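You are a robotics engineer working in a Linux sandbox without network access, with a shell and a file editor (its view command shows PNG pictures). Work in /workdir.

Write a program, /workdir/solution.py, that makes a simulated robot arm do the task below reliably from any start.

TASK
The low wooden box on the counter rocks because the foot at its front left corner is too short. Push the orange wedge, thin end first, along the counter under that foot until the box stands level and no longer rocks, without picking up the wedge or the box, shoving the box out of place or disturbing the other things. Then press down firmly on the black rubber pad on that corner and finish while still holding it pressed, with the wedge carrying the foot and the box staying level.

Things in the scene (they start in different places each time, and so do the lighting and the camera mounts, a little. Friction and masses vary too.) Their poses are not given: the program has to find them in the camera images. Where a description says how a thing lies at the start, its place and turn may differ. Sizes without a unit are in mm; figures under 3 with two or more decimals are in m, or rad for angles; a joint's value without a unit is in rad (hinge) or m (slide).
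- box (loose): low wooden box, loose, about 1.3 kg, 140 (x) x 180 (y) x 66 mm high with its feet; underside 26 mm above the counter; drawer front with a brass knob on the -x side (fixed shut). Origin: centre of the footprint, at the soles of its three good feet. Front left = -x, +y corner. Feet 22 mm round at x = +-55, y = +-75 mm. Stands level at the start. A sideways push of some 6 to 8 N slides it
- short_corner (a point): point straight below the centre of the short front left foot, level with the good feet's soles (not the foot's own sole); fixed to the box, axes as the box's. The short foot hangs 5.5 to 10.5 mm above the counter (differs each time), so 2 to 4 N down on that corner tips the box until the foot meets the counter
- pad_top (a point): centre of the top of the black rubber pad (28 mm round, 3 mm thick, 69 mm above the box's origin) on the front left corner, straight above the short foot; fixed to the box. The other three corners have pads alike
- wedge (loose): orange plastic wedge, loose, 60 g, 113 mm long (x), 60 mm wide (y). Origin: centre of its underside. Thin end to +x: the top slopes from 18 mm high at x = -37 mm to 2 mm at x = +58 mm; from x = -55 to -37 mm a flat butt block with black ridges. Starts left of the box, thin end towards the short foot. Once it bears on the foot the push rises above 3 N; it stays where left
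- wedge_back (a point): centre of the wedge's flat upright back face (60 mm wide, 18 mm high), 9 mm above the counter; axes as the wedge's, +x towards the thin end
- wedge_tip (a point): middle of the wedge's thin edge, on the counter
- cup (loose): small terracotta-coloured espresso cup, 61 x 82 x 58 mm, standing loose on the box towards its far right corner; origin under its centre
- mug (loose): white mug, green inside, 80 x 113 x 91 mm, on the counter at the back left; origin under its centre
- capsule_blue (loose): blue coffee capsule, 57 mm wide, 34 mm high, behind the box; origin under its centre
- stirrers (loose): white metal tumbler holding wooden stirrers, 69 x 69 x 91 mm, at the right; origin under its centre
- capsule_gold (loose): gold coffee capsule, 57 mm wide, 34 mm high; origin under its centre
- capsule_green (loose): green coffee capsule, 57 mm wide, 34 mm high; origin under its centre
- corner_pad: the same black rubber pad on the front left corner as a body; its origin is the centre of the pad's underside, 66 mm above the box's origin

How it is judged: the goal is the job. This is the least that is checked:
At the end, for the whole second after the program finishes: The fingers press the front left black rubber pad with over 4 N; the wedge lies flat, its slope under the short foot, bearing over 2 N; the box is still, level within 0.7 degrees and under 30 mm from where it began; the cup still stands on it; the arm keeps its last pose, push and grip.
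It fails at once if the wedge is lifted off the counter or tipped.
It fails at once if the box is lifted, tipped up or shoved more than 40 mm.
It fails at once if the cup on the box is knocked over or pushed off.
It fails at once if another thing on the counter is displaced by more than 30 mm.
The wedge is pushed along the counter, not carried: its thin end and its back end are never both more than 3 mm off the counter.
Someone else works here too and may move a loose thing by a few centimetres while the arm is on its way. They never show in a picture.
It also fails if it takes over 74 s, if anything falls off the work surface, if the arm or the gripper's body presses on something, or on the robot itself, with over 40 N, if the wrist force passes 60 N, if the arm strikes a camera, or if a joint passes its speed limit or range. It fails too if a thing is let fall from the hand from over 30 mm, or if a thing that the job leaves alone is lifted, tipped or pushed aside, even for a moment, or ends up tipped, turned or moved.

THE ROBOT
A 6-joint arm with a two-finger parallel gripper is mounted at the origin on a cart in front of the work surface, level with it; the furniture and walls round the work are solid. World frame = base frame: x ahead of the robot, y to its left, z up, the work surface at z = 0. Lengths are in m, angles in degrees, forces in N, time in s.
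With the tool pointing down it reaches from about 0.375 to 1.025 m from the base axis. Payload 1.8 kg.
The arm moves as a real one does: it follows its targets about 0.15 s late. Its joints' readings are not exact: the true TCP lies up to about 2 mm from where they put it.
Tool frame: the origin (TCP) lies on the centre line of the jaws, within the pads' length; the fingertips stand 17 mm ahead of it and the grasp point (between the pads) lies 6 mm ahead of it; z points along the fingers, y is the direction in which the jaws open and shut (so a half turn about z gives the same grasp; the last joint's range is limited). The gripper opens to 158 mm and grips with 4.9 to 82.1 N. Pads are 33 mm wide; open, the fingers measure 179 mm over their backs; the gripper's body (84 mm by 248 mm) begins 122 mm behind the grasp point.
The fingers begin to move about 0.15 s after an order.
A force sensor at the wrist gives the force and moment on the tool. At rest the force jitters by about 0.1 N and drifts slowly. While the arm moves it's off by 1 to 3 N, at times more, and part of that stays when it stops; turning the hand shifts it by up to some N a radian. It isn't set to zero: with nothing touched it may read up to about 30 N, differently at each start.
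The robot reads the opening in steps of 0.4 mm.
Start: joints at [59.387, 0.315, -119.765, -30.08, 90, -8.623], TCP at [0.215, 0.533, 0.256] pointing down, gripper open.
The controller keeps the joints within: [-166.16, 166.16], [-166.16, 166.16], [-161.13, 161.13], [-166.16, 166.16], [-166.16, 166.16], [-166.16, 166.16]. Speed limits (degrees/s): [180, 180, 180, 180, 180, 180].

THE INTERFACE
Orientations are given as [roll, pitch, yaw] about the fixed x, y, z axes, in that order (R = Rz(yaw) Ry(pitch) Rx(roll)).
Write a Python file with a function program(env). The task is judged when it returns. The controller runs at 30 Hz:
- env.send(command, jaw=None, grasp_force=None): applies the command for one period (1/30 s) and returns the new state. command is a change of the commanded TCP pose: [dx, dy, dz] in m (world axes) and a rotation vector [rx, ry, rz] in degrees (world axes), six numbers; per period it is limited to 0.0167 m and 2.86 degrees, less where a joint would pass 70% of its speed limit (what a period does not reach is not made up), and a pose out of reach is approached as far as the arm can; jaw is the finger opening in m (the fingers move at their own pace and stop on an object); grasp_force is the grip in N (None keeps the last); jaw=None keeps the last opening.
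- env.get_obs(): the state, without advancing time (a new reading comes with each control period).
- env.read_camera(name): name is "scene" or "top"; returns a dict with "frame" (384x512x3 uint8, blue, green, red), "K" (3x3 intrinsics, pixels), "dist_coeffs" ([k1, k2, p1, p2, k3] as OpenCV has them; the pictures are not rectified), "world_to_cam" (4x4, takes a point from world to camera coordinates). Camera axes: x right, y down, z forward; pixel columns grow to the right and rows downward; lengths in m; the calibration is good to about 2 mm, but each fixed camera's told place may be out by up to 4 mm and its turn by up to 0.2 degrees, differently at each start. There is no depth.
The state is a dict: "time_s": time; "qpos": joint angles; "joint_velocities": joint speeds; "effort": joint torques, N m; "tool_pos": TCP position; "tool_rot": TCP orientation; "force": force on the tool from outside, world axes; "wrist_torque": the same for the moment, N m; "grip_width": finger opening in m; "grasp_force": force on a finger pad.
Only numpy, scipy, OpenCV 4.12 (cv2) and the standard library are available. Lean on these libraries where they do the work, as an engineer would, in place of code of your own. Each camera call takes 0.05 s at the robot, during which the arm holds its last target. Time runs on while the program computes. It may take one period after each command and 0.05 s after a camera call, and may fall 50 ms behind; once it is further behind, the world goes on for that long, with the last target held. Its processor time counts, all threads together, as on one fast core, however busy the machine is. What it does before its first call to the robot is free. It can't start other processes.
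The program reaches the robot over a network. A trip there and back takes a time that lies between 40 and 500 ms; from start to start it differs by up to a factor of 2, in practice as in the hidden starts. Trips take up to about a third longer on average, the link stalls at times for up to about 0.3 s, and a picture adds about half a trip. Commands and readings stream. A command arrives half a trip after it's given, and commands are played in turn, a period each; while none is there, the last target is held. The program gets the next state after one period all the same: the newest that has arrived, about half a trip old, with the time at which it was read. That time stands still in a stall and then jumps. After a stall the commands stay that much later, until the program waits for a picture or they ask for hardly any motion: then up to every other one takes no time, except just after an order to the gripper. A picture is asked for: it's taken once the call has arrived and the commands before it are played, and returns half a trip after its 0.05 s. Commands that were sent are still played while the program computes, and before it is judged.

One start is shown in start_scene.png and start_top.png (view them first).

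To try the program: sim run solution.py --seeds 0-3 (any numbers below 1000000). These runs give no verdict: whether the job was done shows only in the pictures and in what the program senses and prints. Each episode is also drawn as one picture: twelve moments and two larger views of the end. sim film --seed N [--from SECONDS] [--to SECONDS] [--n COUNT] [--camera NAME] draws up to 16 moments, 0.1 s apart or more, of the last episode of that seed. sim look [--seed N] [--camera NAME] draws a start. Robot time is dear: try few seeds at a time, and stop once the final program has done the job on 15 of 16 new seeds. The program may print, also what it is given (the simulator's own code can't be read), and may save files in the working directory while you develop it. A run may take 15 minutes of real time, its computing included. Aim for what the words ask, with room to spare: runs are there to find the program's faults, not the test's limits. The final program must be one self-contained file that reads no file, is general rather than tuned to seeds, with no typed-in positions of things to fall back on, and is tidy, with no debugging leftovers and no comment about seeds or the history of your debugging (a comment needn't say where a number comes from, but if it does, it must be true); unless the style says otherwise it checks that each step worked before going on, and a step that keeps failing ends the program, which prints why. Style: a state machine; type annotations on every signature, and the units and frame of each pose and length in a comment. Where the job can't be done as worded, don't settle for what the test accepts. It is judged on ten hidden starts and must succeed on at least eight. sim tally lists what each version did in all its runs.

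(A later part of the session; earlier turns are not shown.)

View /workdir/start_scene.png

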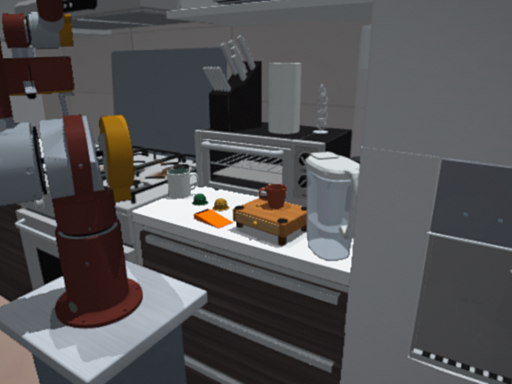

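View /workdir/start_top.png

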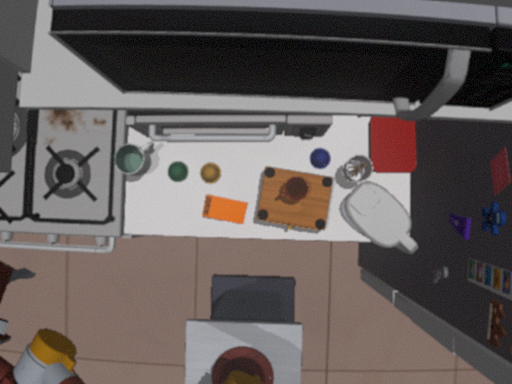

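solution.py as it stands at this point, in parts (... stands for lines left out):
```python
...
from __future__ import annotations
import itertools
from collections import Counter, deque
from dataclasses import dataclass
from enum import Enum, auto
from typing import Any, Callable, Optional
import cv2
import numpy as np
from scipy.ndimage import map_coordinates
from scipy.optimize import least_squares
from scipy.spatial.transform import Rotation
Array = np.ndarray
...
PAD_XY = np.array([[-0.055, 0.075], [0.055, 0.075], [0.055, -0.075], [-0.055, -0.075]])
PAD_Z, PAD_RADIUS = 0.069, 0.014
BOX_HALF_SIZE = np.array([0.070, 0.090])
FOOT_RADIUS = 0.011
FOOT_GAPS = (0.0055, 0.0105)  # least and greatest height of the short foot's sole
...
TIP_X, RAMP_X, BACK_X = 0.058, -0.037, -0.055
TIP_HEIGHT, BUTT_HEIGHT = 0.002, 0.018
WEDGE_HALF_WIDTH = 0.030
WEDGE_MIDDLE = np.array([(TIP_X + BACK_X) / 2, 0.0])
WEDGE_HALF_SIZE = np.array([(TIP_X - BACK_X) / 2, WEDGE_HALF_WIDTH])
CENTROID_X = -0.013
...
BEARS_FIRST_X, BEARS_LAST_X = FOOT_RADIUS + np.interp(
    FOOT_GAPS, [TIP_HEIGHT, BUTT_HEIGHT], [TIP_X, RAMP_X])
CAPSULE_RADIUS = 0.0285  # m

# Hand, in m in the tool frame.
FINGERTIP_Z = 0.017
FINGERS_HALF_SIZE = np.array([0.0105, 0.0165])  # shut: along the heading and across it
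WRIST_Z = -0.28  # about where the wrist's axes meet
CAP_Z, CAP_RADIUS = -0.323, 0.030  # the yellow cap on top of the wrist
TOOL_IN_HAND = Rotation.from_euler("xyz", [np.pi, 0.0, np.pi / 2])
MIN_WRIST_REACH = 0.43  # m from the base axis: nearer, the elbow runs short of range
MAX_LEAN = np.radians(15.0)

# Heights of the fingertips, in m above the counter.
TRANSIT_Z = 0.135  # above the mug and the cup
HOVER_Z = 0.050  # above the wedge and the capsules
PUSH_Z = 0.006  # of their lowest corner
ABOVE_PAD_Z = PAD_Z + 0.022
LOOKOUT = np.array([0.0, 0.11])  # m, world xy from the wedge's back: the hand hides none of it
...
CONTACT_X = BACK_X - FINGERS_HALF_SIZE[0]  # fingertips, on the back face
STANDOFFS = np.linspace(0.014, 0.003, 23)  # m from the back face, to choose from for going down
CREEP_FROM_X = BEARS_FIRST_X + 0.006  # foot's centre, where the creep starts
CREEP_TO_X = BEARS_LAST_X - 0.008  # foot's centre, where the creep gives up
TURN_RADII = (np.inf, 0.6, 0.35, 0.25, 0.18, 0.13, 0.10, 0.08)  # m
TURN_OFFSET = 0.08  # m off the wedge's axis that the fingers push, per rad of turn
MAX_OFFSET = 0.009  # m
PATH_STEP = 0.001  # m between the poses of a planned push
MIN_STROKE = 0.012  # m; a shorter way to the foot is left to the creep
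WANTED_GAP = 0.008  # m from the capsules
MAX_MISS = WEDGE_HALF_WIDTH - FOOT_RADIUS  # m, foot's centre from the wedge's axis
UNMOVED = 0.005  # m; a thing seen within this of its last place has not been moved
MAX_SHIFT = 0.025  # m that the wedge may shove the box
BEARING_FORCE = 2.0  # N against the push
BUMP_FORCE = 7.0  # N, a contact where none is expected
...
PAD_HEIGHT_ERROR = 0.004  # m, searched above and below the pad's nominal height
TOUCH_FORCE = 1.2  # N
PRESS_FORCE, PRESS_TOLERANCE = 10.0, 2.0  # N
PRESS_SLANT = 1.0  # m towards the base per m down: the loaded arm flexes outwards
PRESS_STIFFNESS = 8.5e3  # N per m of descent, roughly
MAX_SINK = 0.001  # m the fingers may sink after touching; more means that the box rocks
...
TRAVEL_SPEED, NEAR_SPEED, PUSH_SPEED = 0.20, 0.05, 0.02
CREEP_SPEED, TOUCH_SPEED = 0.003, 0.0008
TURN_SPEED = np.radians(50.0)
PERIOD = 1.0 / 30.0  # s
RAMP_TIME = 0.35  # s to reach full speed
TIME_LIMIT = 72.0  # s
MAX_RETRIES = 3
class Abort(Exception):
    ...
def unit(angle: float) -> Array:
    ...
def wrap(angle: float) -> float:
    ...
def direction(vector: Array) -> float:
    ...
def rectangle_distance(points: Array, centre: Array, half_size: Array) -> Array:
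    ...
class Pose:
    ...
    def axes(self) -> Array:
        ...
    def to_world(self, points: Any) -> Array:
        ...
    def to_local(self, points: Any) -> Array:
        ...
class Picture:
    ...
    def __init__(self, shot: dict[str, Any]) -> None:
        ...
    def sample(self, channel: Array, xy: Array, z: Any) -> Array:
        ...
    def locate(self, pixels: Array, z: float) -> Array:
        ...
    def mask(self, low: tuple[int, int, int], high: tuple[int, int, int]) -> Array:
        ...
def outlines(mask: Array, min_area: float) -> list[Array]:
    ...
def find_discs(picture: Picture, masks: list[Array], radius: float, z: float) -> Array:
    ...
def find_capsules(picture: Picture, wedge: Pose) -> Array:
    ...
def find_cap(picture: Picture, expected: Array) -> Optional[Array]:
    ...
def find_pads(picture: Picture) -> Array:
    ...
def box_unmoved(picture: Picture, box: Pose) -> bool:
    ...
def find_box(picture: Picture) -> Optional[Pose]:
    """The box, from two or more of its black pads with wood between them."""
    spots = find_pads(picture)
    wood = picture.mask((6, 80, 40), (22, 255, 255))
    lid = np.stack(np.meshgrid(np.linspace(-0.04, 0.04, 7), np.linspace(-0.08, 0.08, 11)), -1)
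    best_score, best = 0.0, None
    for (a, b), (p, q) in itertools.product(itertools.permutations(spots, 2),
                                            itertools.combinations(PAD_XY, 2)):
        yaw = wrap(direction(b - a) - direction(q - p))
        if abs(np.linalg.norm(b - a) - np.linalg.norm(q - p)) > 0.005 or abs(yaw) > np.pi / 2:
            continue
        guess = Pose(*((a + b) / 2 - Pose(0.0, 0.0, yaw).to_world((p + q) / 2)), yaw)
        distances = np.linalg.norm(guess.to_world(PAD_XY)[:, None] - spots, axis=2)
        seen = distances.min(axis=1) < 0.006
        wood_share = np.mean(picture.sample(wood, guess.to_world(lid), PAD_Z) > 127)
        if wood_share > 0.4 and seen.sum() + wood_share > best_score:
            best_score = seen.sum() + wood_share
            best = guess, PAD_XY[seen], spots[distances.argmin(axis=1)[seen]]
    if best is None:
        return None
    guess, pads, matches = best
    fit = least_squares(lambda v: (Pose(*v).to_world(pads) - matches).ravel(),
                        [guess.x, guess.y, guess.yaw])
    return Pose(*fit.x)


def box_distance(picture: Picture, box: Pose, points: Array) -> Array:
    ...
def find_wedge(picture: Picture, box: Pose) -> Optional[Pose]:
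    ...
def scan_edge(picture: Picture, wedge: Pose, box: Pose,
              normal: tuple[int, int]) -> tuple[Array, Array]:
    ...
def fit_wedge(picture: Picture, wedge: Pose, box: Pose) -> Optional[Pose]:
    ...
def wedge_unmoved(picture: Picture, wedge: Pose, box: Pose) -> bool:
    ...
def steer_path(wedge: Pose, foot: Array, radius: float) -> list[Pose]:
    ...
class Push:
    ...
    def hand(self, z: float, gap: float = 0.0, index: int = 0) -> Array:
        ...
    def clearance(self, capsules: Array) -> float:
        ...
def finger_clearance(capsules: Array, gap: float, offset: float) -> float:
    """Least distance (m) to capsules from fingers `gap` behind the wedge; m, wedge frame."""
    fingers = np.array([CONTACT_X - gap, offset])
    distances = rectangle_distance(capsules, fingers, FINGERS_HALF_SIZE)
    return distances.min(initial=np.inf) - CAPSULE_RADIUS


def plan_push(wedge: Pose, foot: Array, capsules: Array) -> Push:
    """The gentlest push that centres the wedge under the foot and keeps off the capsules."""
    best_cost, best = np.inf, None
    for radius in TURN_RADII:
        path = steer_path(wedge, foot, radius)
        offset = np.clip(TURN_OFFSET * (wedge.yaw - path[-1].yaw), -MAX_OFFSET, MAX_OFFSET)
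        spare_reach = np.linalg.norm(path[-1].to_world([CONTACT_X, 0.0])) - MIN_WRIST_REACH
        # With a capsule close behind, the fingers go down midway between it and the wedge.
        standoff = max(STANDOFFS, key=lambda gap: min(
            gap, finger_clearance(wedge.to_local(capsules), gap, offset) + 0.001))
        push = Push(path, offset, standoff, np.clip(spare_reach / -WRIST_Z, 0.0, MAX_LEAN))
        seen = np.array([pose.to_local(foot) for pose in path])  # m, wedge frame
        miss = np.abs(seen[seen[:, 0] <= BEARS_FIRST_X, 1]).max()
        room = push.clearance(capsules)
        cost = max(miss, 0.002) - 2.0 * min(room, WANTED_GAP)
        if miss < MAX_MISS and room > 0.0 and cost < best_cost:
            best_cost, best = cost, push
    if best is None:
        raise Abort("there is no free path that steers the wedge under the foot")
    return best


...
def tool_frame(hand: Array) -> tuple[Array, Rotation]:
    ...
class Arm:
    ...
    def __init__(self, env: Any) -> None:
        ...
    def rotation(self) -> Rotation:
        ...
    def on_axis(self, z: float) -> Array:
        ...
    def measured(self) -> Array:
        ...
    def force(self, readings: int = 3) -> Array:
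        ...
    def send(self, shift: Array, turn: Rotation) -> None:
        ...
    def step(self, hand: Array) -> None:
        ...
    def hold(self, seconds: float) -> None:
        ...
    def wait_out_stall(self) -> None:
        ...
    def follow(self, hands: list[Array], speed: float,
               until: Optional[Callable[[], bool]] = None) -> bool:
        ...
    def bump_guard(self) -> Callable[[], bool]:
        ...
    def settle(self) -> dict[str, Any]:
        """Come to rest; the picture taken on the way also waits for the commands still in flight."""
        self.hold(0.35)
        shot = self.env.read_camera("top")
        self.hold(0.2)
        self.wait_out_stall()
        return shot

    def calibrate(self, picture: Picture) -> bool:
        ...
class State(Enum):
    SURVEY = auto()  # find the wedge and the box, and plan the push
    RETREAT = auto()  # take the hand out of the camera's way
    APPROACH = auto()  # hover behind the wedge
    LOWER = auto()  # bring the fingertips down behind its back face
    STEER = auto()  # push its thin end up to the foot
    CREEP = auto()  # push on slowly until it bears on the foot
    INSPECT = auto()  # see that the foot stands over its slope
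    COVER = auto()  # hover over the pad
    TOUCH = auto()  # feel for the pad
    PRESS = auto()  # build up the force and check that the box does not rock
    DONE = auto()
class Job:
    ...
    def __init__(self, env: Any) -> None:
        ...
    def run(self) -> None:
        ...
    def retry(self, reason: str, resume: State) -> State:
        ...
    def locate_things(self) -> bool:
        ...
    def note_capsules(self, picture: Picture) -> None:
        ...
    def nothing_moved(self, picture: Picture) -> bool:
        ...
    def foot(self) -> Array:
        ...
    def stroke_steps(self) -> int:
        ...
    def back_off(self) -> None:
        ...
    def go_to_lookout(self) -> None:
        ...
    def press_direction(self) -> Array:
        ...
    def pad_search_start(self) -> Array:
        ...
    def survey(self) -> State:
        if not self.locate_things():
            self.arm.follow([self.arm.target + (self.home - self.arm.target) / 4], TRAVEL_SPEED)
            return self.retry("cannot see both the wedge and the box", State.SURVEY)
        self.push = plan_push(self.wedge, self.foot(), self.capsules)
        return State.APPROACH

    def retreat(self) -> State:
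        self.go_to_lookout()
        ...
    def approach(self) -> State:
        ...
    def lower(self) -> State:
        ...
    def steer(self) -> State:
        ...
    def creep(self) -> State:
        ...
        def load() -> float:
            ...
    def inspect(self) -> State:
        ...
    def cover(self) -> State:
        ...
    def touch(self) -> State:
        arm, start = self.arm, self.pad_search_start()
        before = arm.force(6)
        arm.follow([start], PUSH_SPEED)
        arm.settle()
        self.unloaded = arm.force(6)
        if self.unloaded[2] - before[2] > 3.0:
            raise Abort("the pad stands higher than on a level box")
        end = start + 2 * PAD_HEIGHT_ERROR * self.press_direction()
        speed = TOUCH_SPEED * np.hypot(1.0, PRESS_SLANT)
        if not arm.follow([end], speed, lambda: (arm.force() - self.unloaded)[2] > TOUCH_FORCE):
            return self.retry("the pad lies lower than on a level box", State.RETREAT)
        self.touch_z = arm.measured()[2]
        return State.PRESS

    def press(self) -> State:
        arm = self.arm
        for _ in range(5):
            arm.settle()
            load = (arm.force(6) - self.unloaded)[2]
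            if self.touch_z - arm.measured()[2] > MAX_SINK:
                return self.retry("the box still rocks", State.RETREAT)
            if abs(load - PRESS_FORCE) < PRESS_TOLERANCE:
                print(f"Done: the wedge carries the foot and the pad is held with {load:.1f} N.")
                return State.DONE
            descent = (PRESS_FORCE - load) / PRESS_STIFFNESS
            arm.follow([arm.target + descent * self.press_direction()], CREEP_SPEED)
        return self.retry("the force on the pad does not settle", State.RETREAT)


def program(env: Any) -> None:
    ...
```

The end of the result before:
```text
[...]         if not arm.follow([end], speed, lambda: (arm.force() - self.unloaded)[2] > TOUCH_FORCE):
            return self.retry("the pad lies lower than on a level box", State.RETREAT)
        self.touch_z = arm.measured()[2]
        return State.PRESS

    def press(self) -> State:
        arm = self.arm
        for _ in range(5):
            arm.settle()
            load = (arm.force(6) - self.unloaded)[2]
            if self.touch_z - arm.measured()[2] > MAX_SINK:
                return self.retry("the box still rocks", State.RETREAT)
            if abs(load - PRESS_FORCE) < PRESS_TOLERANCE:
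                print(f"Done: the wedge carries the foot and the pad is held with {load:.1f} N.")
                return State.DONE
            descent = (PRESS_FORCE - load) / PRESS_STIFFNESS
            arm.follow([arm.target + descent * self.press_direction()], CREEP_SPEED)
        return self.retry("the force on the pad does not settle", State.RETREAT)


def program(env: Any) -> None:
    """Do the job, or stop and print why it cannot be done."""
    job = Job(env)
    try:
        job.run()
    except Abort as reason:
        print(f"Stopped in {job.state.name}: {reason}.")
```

```bash
cd /workdir; cat > edit7.py <<'E'
s=open('solution.py').read()
def rep(a,b):
    global s
    assert s.count(a)==1,a; s=s.replace(a,b)
rep('capsules: Array) -> Push:','capsules: Array) -> Optional[Push]:')
rep('''    if best is None:
        raise Abort("there is no free path that steers the wedge under the foot")
''','')
rep('''        self.push = plan_push(self.wedge, self.foot(), self.capsules)
''','''        push = plan_push(self.wedge, self.foot(), self.capsules)
        if push is None:
            return self.retry("no free path steers the wedge under the foot", State.SURVEY)
        self.push = push
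''')
rep('raise Abort("the pad stands higher than on a level box")','return self.retry("the pad stands higher than on a level box", State.COVER)')
rep('''            if self.touch_z - arm.measured()[2] > MAX_SINK:
''','''            sink = self.touch_z - arm.measured()[2]
            if load < TOUCH_FORCE:
                return self.retry("the touch on the pad did not last", State.TOUCH)
            if sink > MAX_SINK:
''')
rep('''print(f"Done: the wedge carries the foot and the pad is held with {load:.1f} N.")''','''print(f"Done: the pad is held with {load:.1f} N and gave {1e3 * sink:.1f} mm.")''')
rep('# m from the base axis: nearer, the elbow runs short of range','# m from the base axis; keeps the elbow well within its range')
rep('Come to rest; the picture taken on the way also waits for the commands still in flight.','Come to rest and take a picture, which also waits for the commands still in flight.')
open('solution.py','w').write(s)
E
python3 edit7.py; python3 -c "import solution"; sim run solution.py --seeds 1000-1005
```

```text
seed 1000: ran (49.05 s, 0.21 s of it while the program computed)
  peaks (forces smoothed over 0.04 s; joint_speed as a share of its limit): {'wrist_N': 9.66, 'joint_speed': 0.27}
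  printed:
    Seated: the foot is 27 mm up the wedge and 1 mm off its axis; the box shifted 2 mm.
    Done: the pad is held with 8.6 N and gave 0.4 mm.
seed 1001: ran (43.1 s, 0.91 s of it while the program computed)
  peaks (forces smoothed over 0.04 s; joint_speed as a share of its limit): {'wrist_N': 8.59, 'joint_speed': 0.28}
  printed:
    Seated: the foot is 14 mm up the wedge and 2 mm off its axis; the box shifted 2 mm.
    Done: the pad is held with 8.4 N and gave 0.4 mm.
seed 1002: ran (44.61 s, 0.82 s of it while the program computed)
  peaks (forces smoothed over 0.04 s; joint_speed as a share of its limit): {'wrist_N': 9.06, 'joint_speed': 0.26}
  printed:
    Seated: the foot is 22 mm up the wedge and 1 mm off its axis; the box shifted 1 mm.
    Done: the pad is held with 8.6 N and gave 0.5 mm.
seed 1003: ran (50.02 s)
  peaks (forces smoothed over 0.04 s; joint_speed as a share of its limit): {'wrist_N': 8.75, 'joint_speed': 0.27}
  printed:
    Seated: the foot is 34 mm up the wedge and 1 mm off its axis; the box shifted 1 mm.
    Done: the pad is held with 8.8 N and gave 0.5 mm.
seed 1004: ran (46.03 s)
  peaks (forces smoothed over 0.04 s; joint_speed as a share of its limit): {'wrist_N': 8.28, 'joint_speed': 0.27}
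  printed:
    Seated: the foot is 31 mm up the wedge and 3 mm off its axis; the box shifted 1 mm.
    Done: the pad is held with 8.0 N and gave 0.4 mm.
seed 1005: ran (49.86 s, 0.78 s of it while the program computed)
  peaks (forces smoothed over 0.04 s; joint_speed as a share of its limit): {'wrist_N': 8.63, 'joint_speed': 0.27}
  printed:
    Seated: the foot is 34 mm up the wedge and 1 mm off its axis; the box shifted 1 mm.
    Done: the pad is held with 8.1 N and gave 0.3 mm.
seed 1000 drawn, picture: /workdir/pics/film_32_1000.png
seed 1001 drawn, picture: /workdir/pics/film_32_1001.png
seed 1002 drawn, picture: /workdir/pics/film_32_1002.png
seed 1003 drawn, picture: /workdir/pics/film_32_1003.png
seed 1004 drawn, picture: /workdir/pics/film_32_1004.png
seed 1005 drawn, picture: /workdir/pics/film_32_1005.png
6 run
```

View /workdir/pics/film_32_1001.png

```bash
cd /workdir; sim run solution.py --seeds 1006-1010
```

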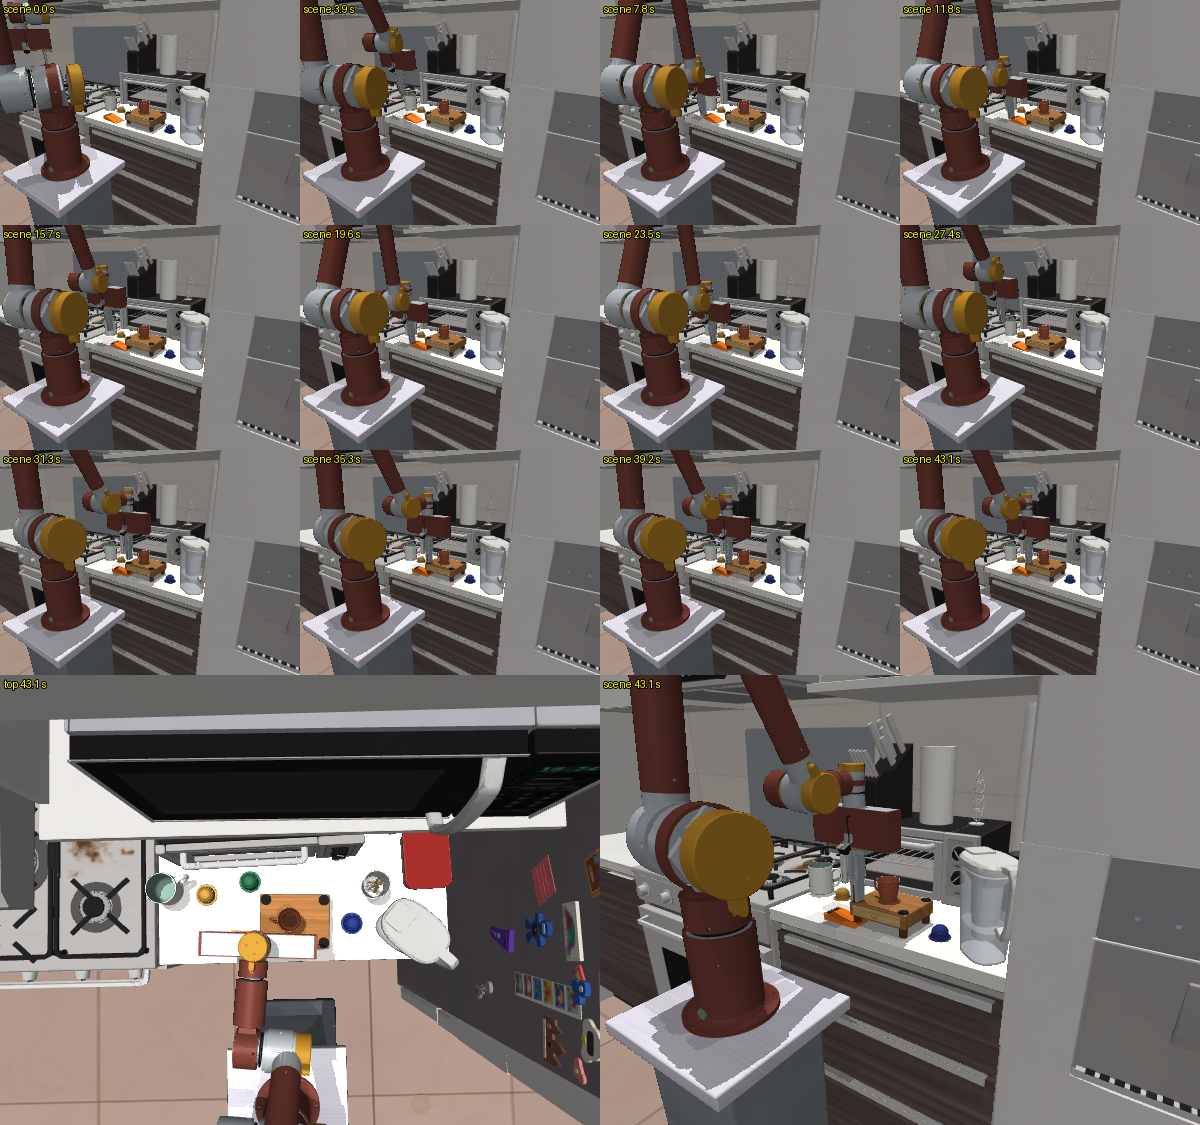

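```text
seed 1006: ran (49.64 s, 0.06 s of it while the program computed)
  peaks (forces smoothed over 0.04 s; joint_speed as a share of its limit): {'wrist_N': 8.58, 'joint_speed': 0.28}
  printed:
    Seated: the foot is 36 mm up the wedge and 1 mm off its axis; the box shifted 1 mm.
    Done: the pad is held with 8.4 N and gave 0.4 mm.
seed 1007: ran (49.48 s, 0.39 s of it while the program computed)
  peaks (forces smoothed over 0.04 s; joint_speed as a share of its limit): {'wrist_N': 8.79, 'joint_speed': 0.26}
  printed:
    Seated: the foot is 30 mm up the wedge and 0 mm off its axis; the box shifted 1 mm.
    Done: the pad is held with 8.6 N and gave 0.4 mm.
seed 1008: ran (49.77 s, 0.28 s of it while the program computed)
  peaks (forces smoothed over 0.04 s; joint_speed as a share of its limit): {'wrist_N': 9.08, 'joint_speed': 0.29}
  printed:
    Seated: the foot is 41 mm up the wedge and 0 mm off its axis; the box shifted 2 mm.
    Done: the pad is held with 8.8 N and gave 0.2 mm.
seed 1009: ran (50.23 s, 0.06 s of it while the program computed)
  peaks (forces smoothed over 0.04 s; joint_speed as a share of its limit): {'wrist_N': 8.34, 'joint_speed': 0.27}
  printed:
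    Seated: the foot is 36 mm up the wedge and 1 mm off its axis; the box shifted 2 mm.
    Done: the pad is held with 8.0 N and gave 0.4 mm.
seed 1010: ran (49.62 s, 0.23 s of it while the program computed)
  peaks (forces smoothed over 0.04 s; joint_speed as a share of its limit): {'wrist_N': 10.83, 'joint_speed': 0.28}
  printed:
    Seated: the foot is 37 mm up the wedge and 0 mm off its axis; the box shifted 1 mm.
    Done: the pad is held with 10.4 N and gave 0.5 mm.
seed 1006 drawn, picture: /workdir/pics/film_37_1006.png
seed 1007 drawn, picture: /workdir/pics/film_37_1007.png
seed 1008 drawn, picture: /workdir/pics/film_37_1008.png
seed 1009 drawn, picture: /workdir/pics/film_37_1009.png
seed 1010 drawn, picture: /workdir/pics/film_37_1010.png
5 run
```

```bash
cd /workdir; sim run solution.py --seeds 1011-1015
cat > t_move.py <<'E'

_J=Job
class Job(_J):
    faked=False
    def locate_things(s):
        r=super().locate_things()
        if not s.faked:
            s.faked=True; w=s.wedge; s.wedge=Pose(w.x-0.02,w.y-0.02,w.yaw)
        if s.strokes: print(s.wedge.to_local(s.foot())); raise Abort('test over')
        return r
E
cat solution.py t_move.py dev_tail.py > dev_move.py; sim run dev_move.py --seeds 8; sim tally
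```

```text
seed 1011: ran (43.05 s, 0.22 s of it while the program computed)
  peaks (forces smoothed over 0.04 s; joint_speed as a share of its limit): {'wrist_N': 8.94, 'joint_speed': 0.25}
  printed:
    Seated: the foot is 15 mm up the wedge and 0 mm off its axis; the box shifted 0 mm.
    Done: the pad is held with 8.5 N and gave 0.5 mm.
seed 1012: ran (47.65 s, 0.42 s of it while the program computed)
  peaks (forces smoothed over 0.04 s; joint_speed as a share of its limit): {'wrist_N': 8.28, 'joint_speed': 0.27}
  printed:
    INSPECT: cannot see both the wedge and the box; going on from INSPECT
    Seated: the foot is 28 mm up the wedge and 5 mm off its axis; the box shifted 1 mm.
    Done: the pad is held with 8.2 N and gave 0.5 mm.
seed 1013: ran (48.82 s)
  peaks (forces smoothed over 0.04 s; joint_speed as a share of its limit): {'wrist_N': 8.4, 'joint_speed': 0.28}
  printed:
    Seated: the foot is 33 mm up the wedge and 0 mm off its axis; the box shifted 2 mm.
    Done: the pad is held with 8.2 N and gave 0.4 mm.
seed 1014: ran (48.19 s, 0.05 s of it while the program computed)
  peaks (forces smoothed over 0.04 s; joint_speed as a share of its limit): {'wrist_N': 8.85, 'joint_speed': 0.28}
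  printed:
    Seated: the foot is 27 mm up the wedge and 1 mm off its axis; the box shifted 1 mm.
    Done: the pad is held with 8.6 N and gave 0.5 mm.
seed 1015: ran (43.52 s, 0.25 s of it while the program computed)
  peaks (forces smoothed over 0.04 s; joint_speed as a share of its limit): {'wrist_N': 8.7, 'joint_speed': 0.26}
  printed:
    Seated: the foot is 13 mm up the wedge and 1 mm off its axis; the box shifted 1 mm.
    Done: the pad is held with 8.5 N and gave 0.5 mm.
seed 1011 drawn, picture: /workdir/pics/film_42_1011.png
seed 1012 drawn, picture: /workdir/pics/film_42_1012.png
seed 1013 drawn, picture: /workdir/pics/film_42_1013.png
seed 1014 drawn, picture: /workdir/pics/film_42_1014.png
seed 1015 drawn, picture: /workdir/pics/film_42_1015.png
5 run
seed 8: ran (18.72 s, 0.41 s of it while the program computed)
  peaks (forces smoothed over 0.04 s; joint_speed as a share of its limit): {'wrist_N': 2.4, 'joint_speed': 0.26}
  printed:
      0.8 SURVEY  1 cam0.32 W 417.3 202.7 -100.1 B 476.6 36.9 -3.6 foot [84.4 24.3] shift [0. 0.] 
          plan turn 17.2 R 0.13 off -9.0 lean 5.8 clr 54.9 stand 14.0
    APPROACH: something has been moved; going on from RETREAT
      6.3 SURVEY  1 cam0.33 W 437.2 222.6 -100.1 B 476.9 37.3 -3.3 foot [107.5   8.2] shift [0. 1.] vs expected [-23.2  16.1] -0.0
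          plan turn 4.9 R 0.60 off -6.8 lean 8.8 clr 38.7 stand 14.0
    [5.42976608e-02 7.22687237e-05]
    ABORT SURVEY test over
    /workdir/data/r110.pkl
seed 8 drawn, picture: /workdir/pics/film_43_8.png
1 run
version 1, probe.py: 4 runs, on seeds 0-3; peak wrist force 0 N, highest fall 0 mm, largest shift of a thing to be left alone 0 mm
version 2, exp.py: 1 runs, on seeds 1; peak wrist force 19 N, highest fall 0 mm, largest shift of a thing to be left alone 1 mm
version 3, dev.py: 3 runs, on seeds 2-4; peak wrist force 41 N, highest fall 0 mm, largest shift of a thing to be left alone 0 mm
version 4, dev.py: 3 runs, on seeds 0,2,4; peak wrist force 9 N, highest fall 0 mm, largest shift of a thing to be left alone 1 mm
version 5, dev.py: 6 runs, on seeds 5-10; peak wrist force 8 N, highest fall 0 mm, largest shift of a thing to be left alone 1 mm
version 6, dev.py: 6 runs, on seeds 6-10,124; peak wrist force 8 N, highest fall 0 mm, largest shift of a thing to be left alone 1 mm
version 7, dev_turn.py: 2 runs, on seeds 3,5; peak wrist force 4 N, highest fall 0 mm, largest shift of a thing to be left alone 1 mm
version 8, dev_rock.py: 1 runs, on seeds 7; peak wrist force 35 N, highest fall 0 mm, largest shift of a thing to be left alone 1 mm
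version 9, solution.py as it stands: 16 runs, on seeds 1000-1015; peak wrist force 11 N, highest fall 0 mm, largest shift of a thing to be left alone 1 mm
version 10, dev_move.py: 1 runs, on seeds 8; peak wrist force 2 N, highest fall 0 mm, largest shift of a thing to be left alone 0 mm
```

```bash
cd /workdir; python3 - <<'E'
import cv2,glob,numpy as np
L=[cv2.resize(cv2.imread(glob.glob(f'pics/film_*_{s}.png')[0])[835:975,790:990],None,fx=2.2,fy=2.2,interpolation=cv2.INTER_CUBIC) for s in range(1000,1016)]
cv2.imwrite('a.png',np.vstack([np.hstack(L[i:i+4]) for i in range(0,16,4)]))
E
f=$(sim film --seed 1012 --from 30 --to 33 --n 4 --camera top | grep -o '/workdir[^ ]*png'); cp $f b.png
```

View /workdir/a.png

View /workdir/b.png

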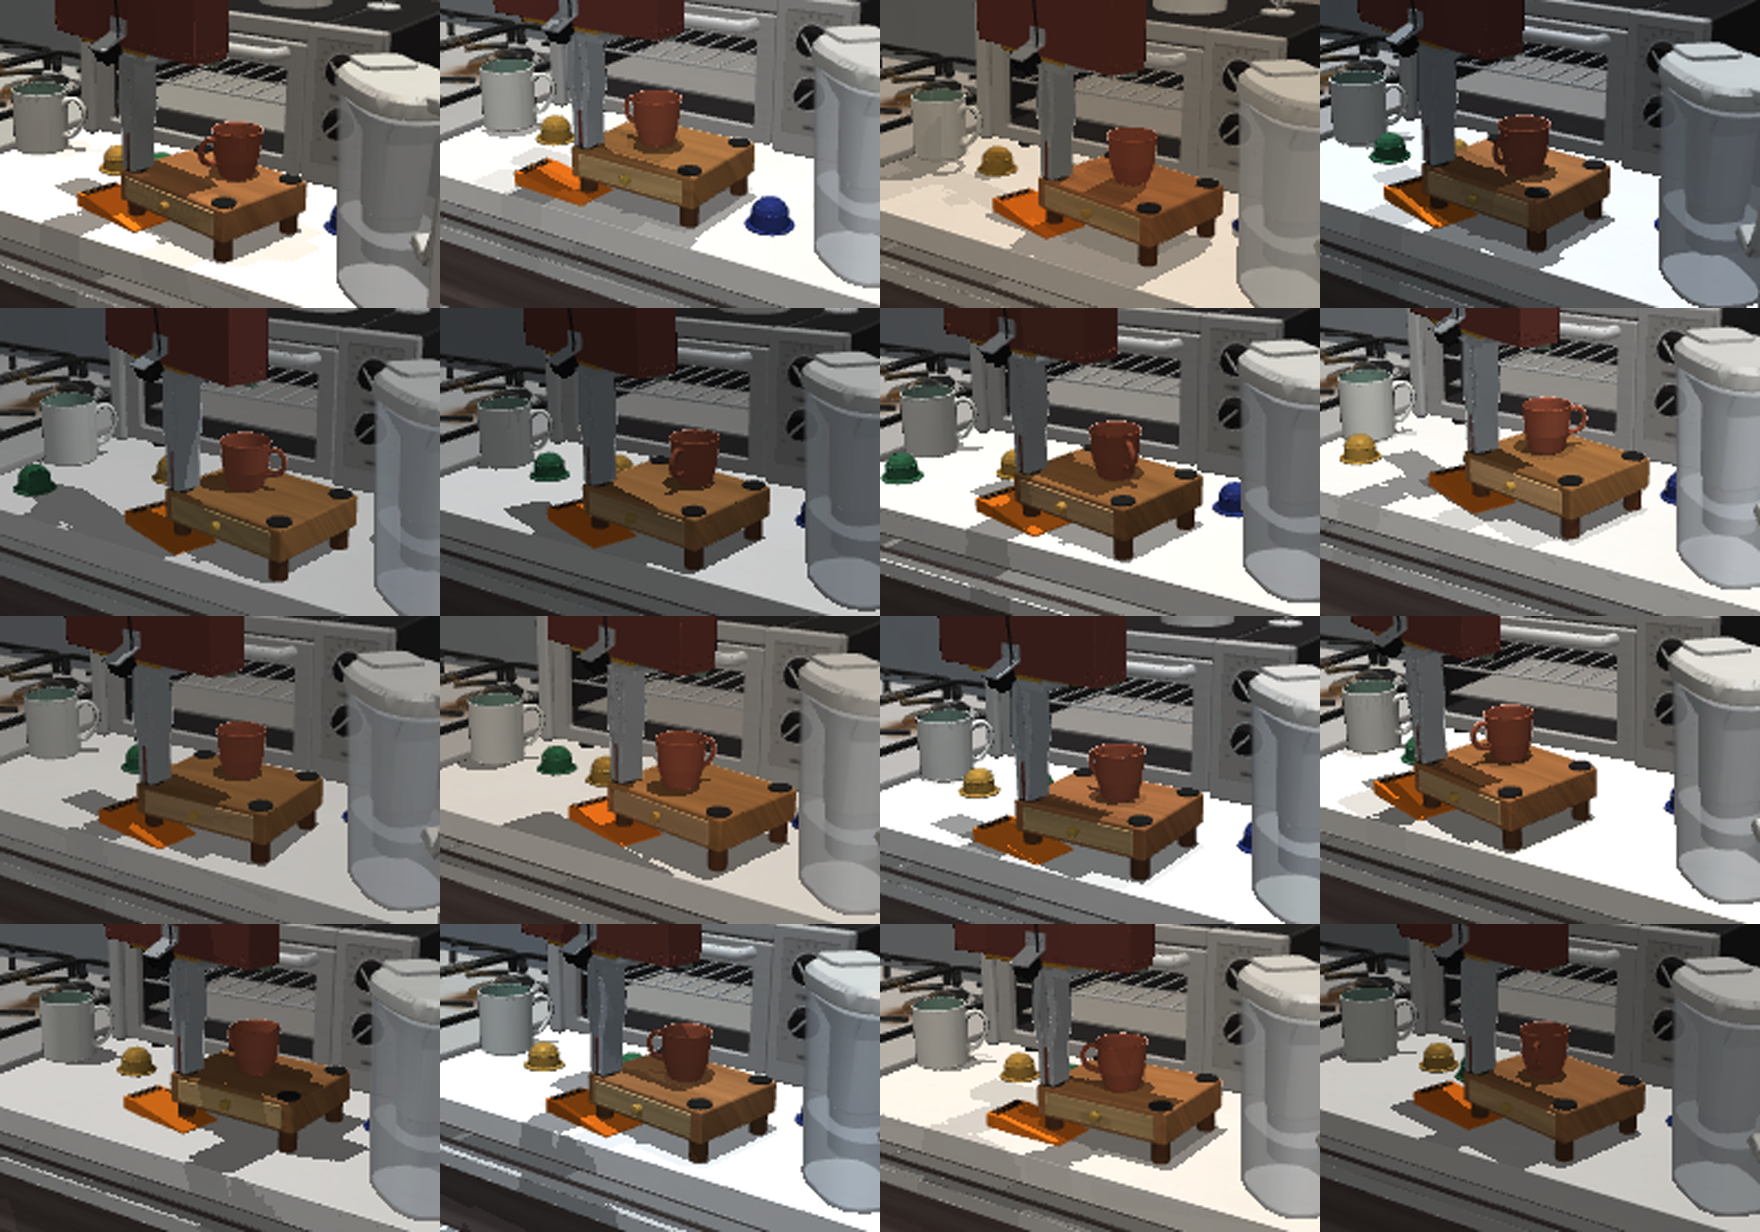

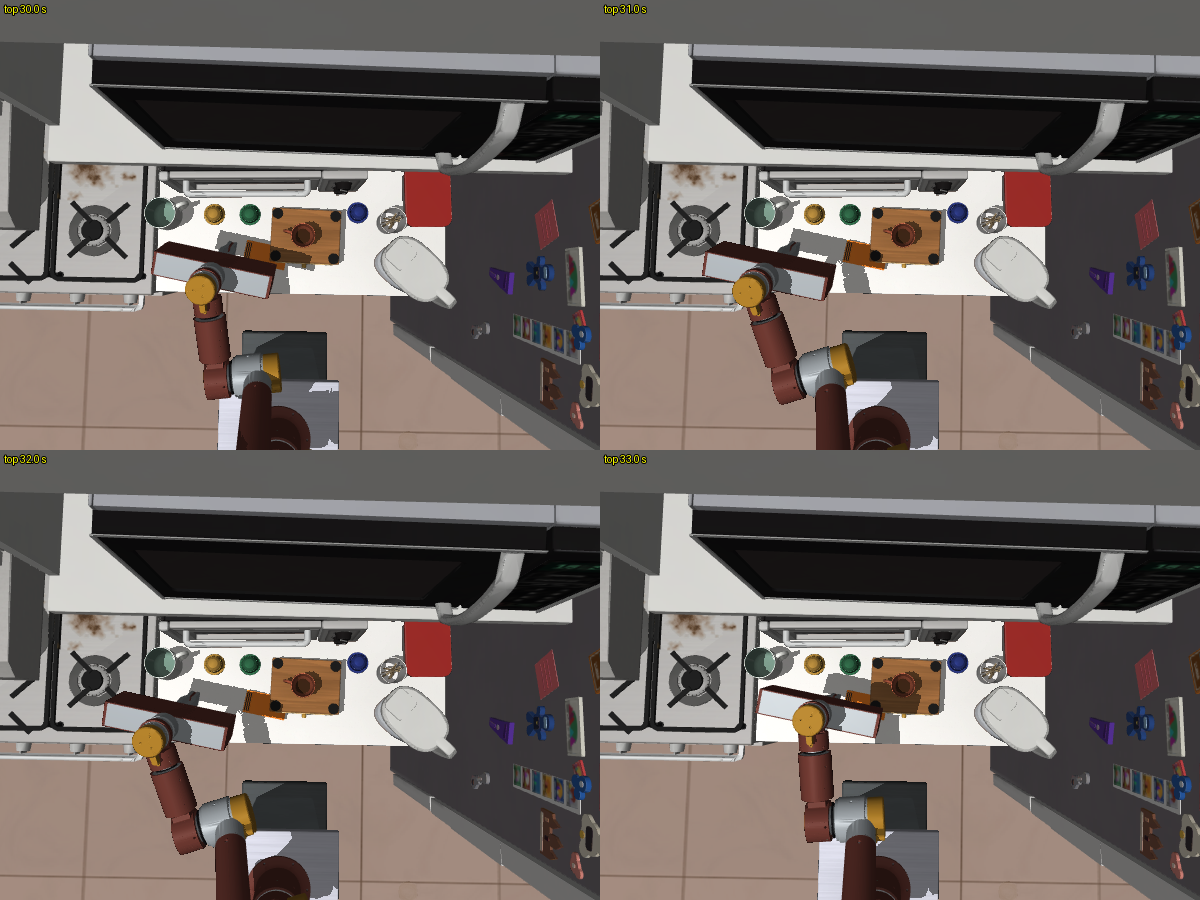

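```bash
cd /workdir; rm -rf data looks __pycache__ a.png b.png dev*.py edit?.py exp*.py t_*.py v.py v[0-9]*.py vis.py lg.py show.py probe.py; ls; sim tally | grep "as it stands"
```

```text
pics
solution.py
start_scene.png
start_top.png
version 9, solution.py as it stands: 16 runs, on seeds 1000-1015; peak wrist force 11 N, highest fall 0 mm, largest shift of a thing to be left alone 1 mm
```

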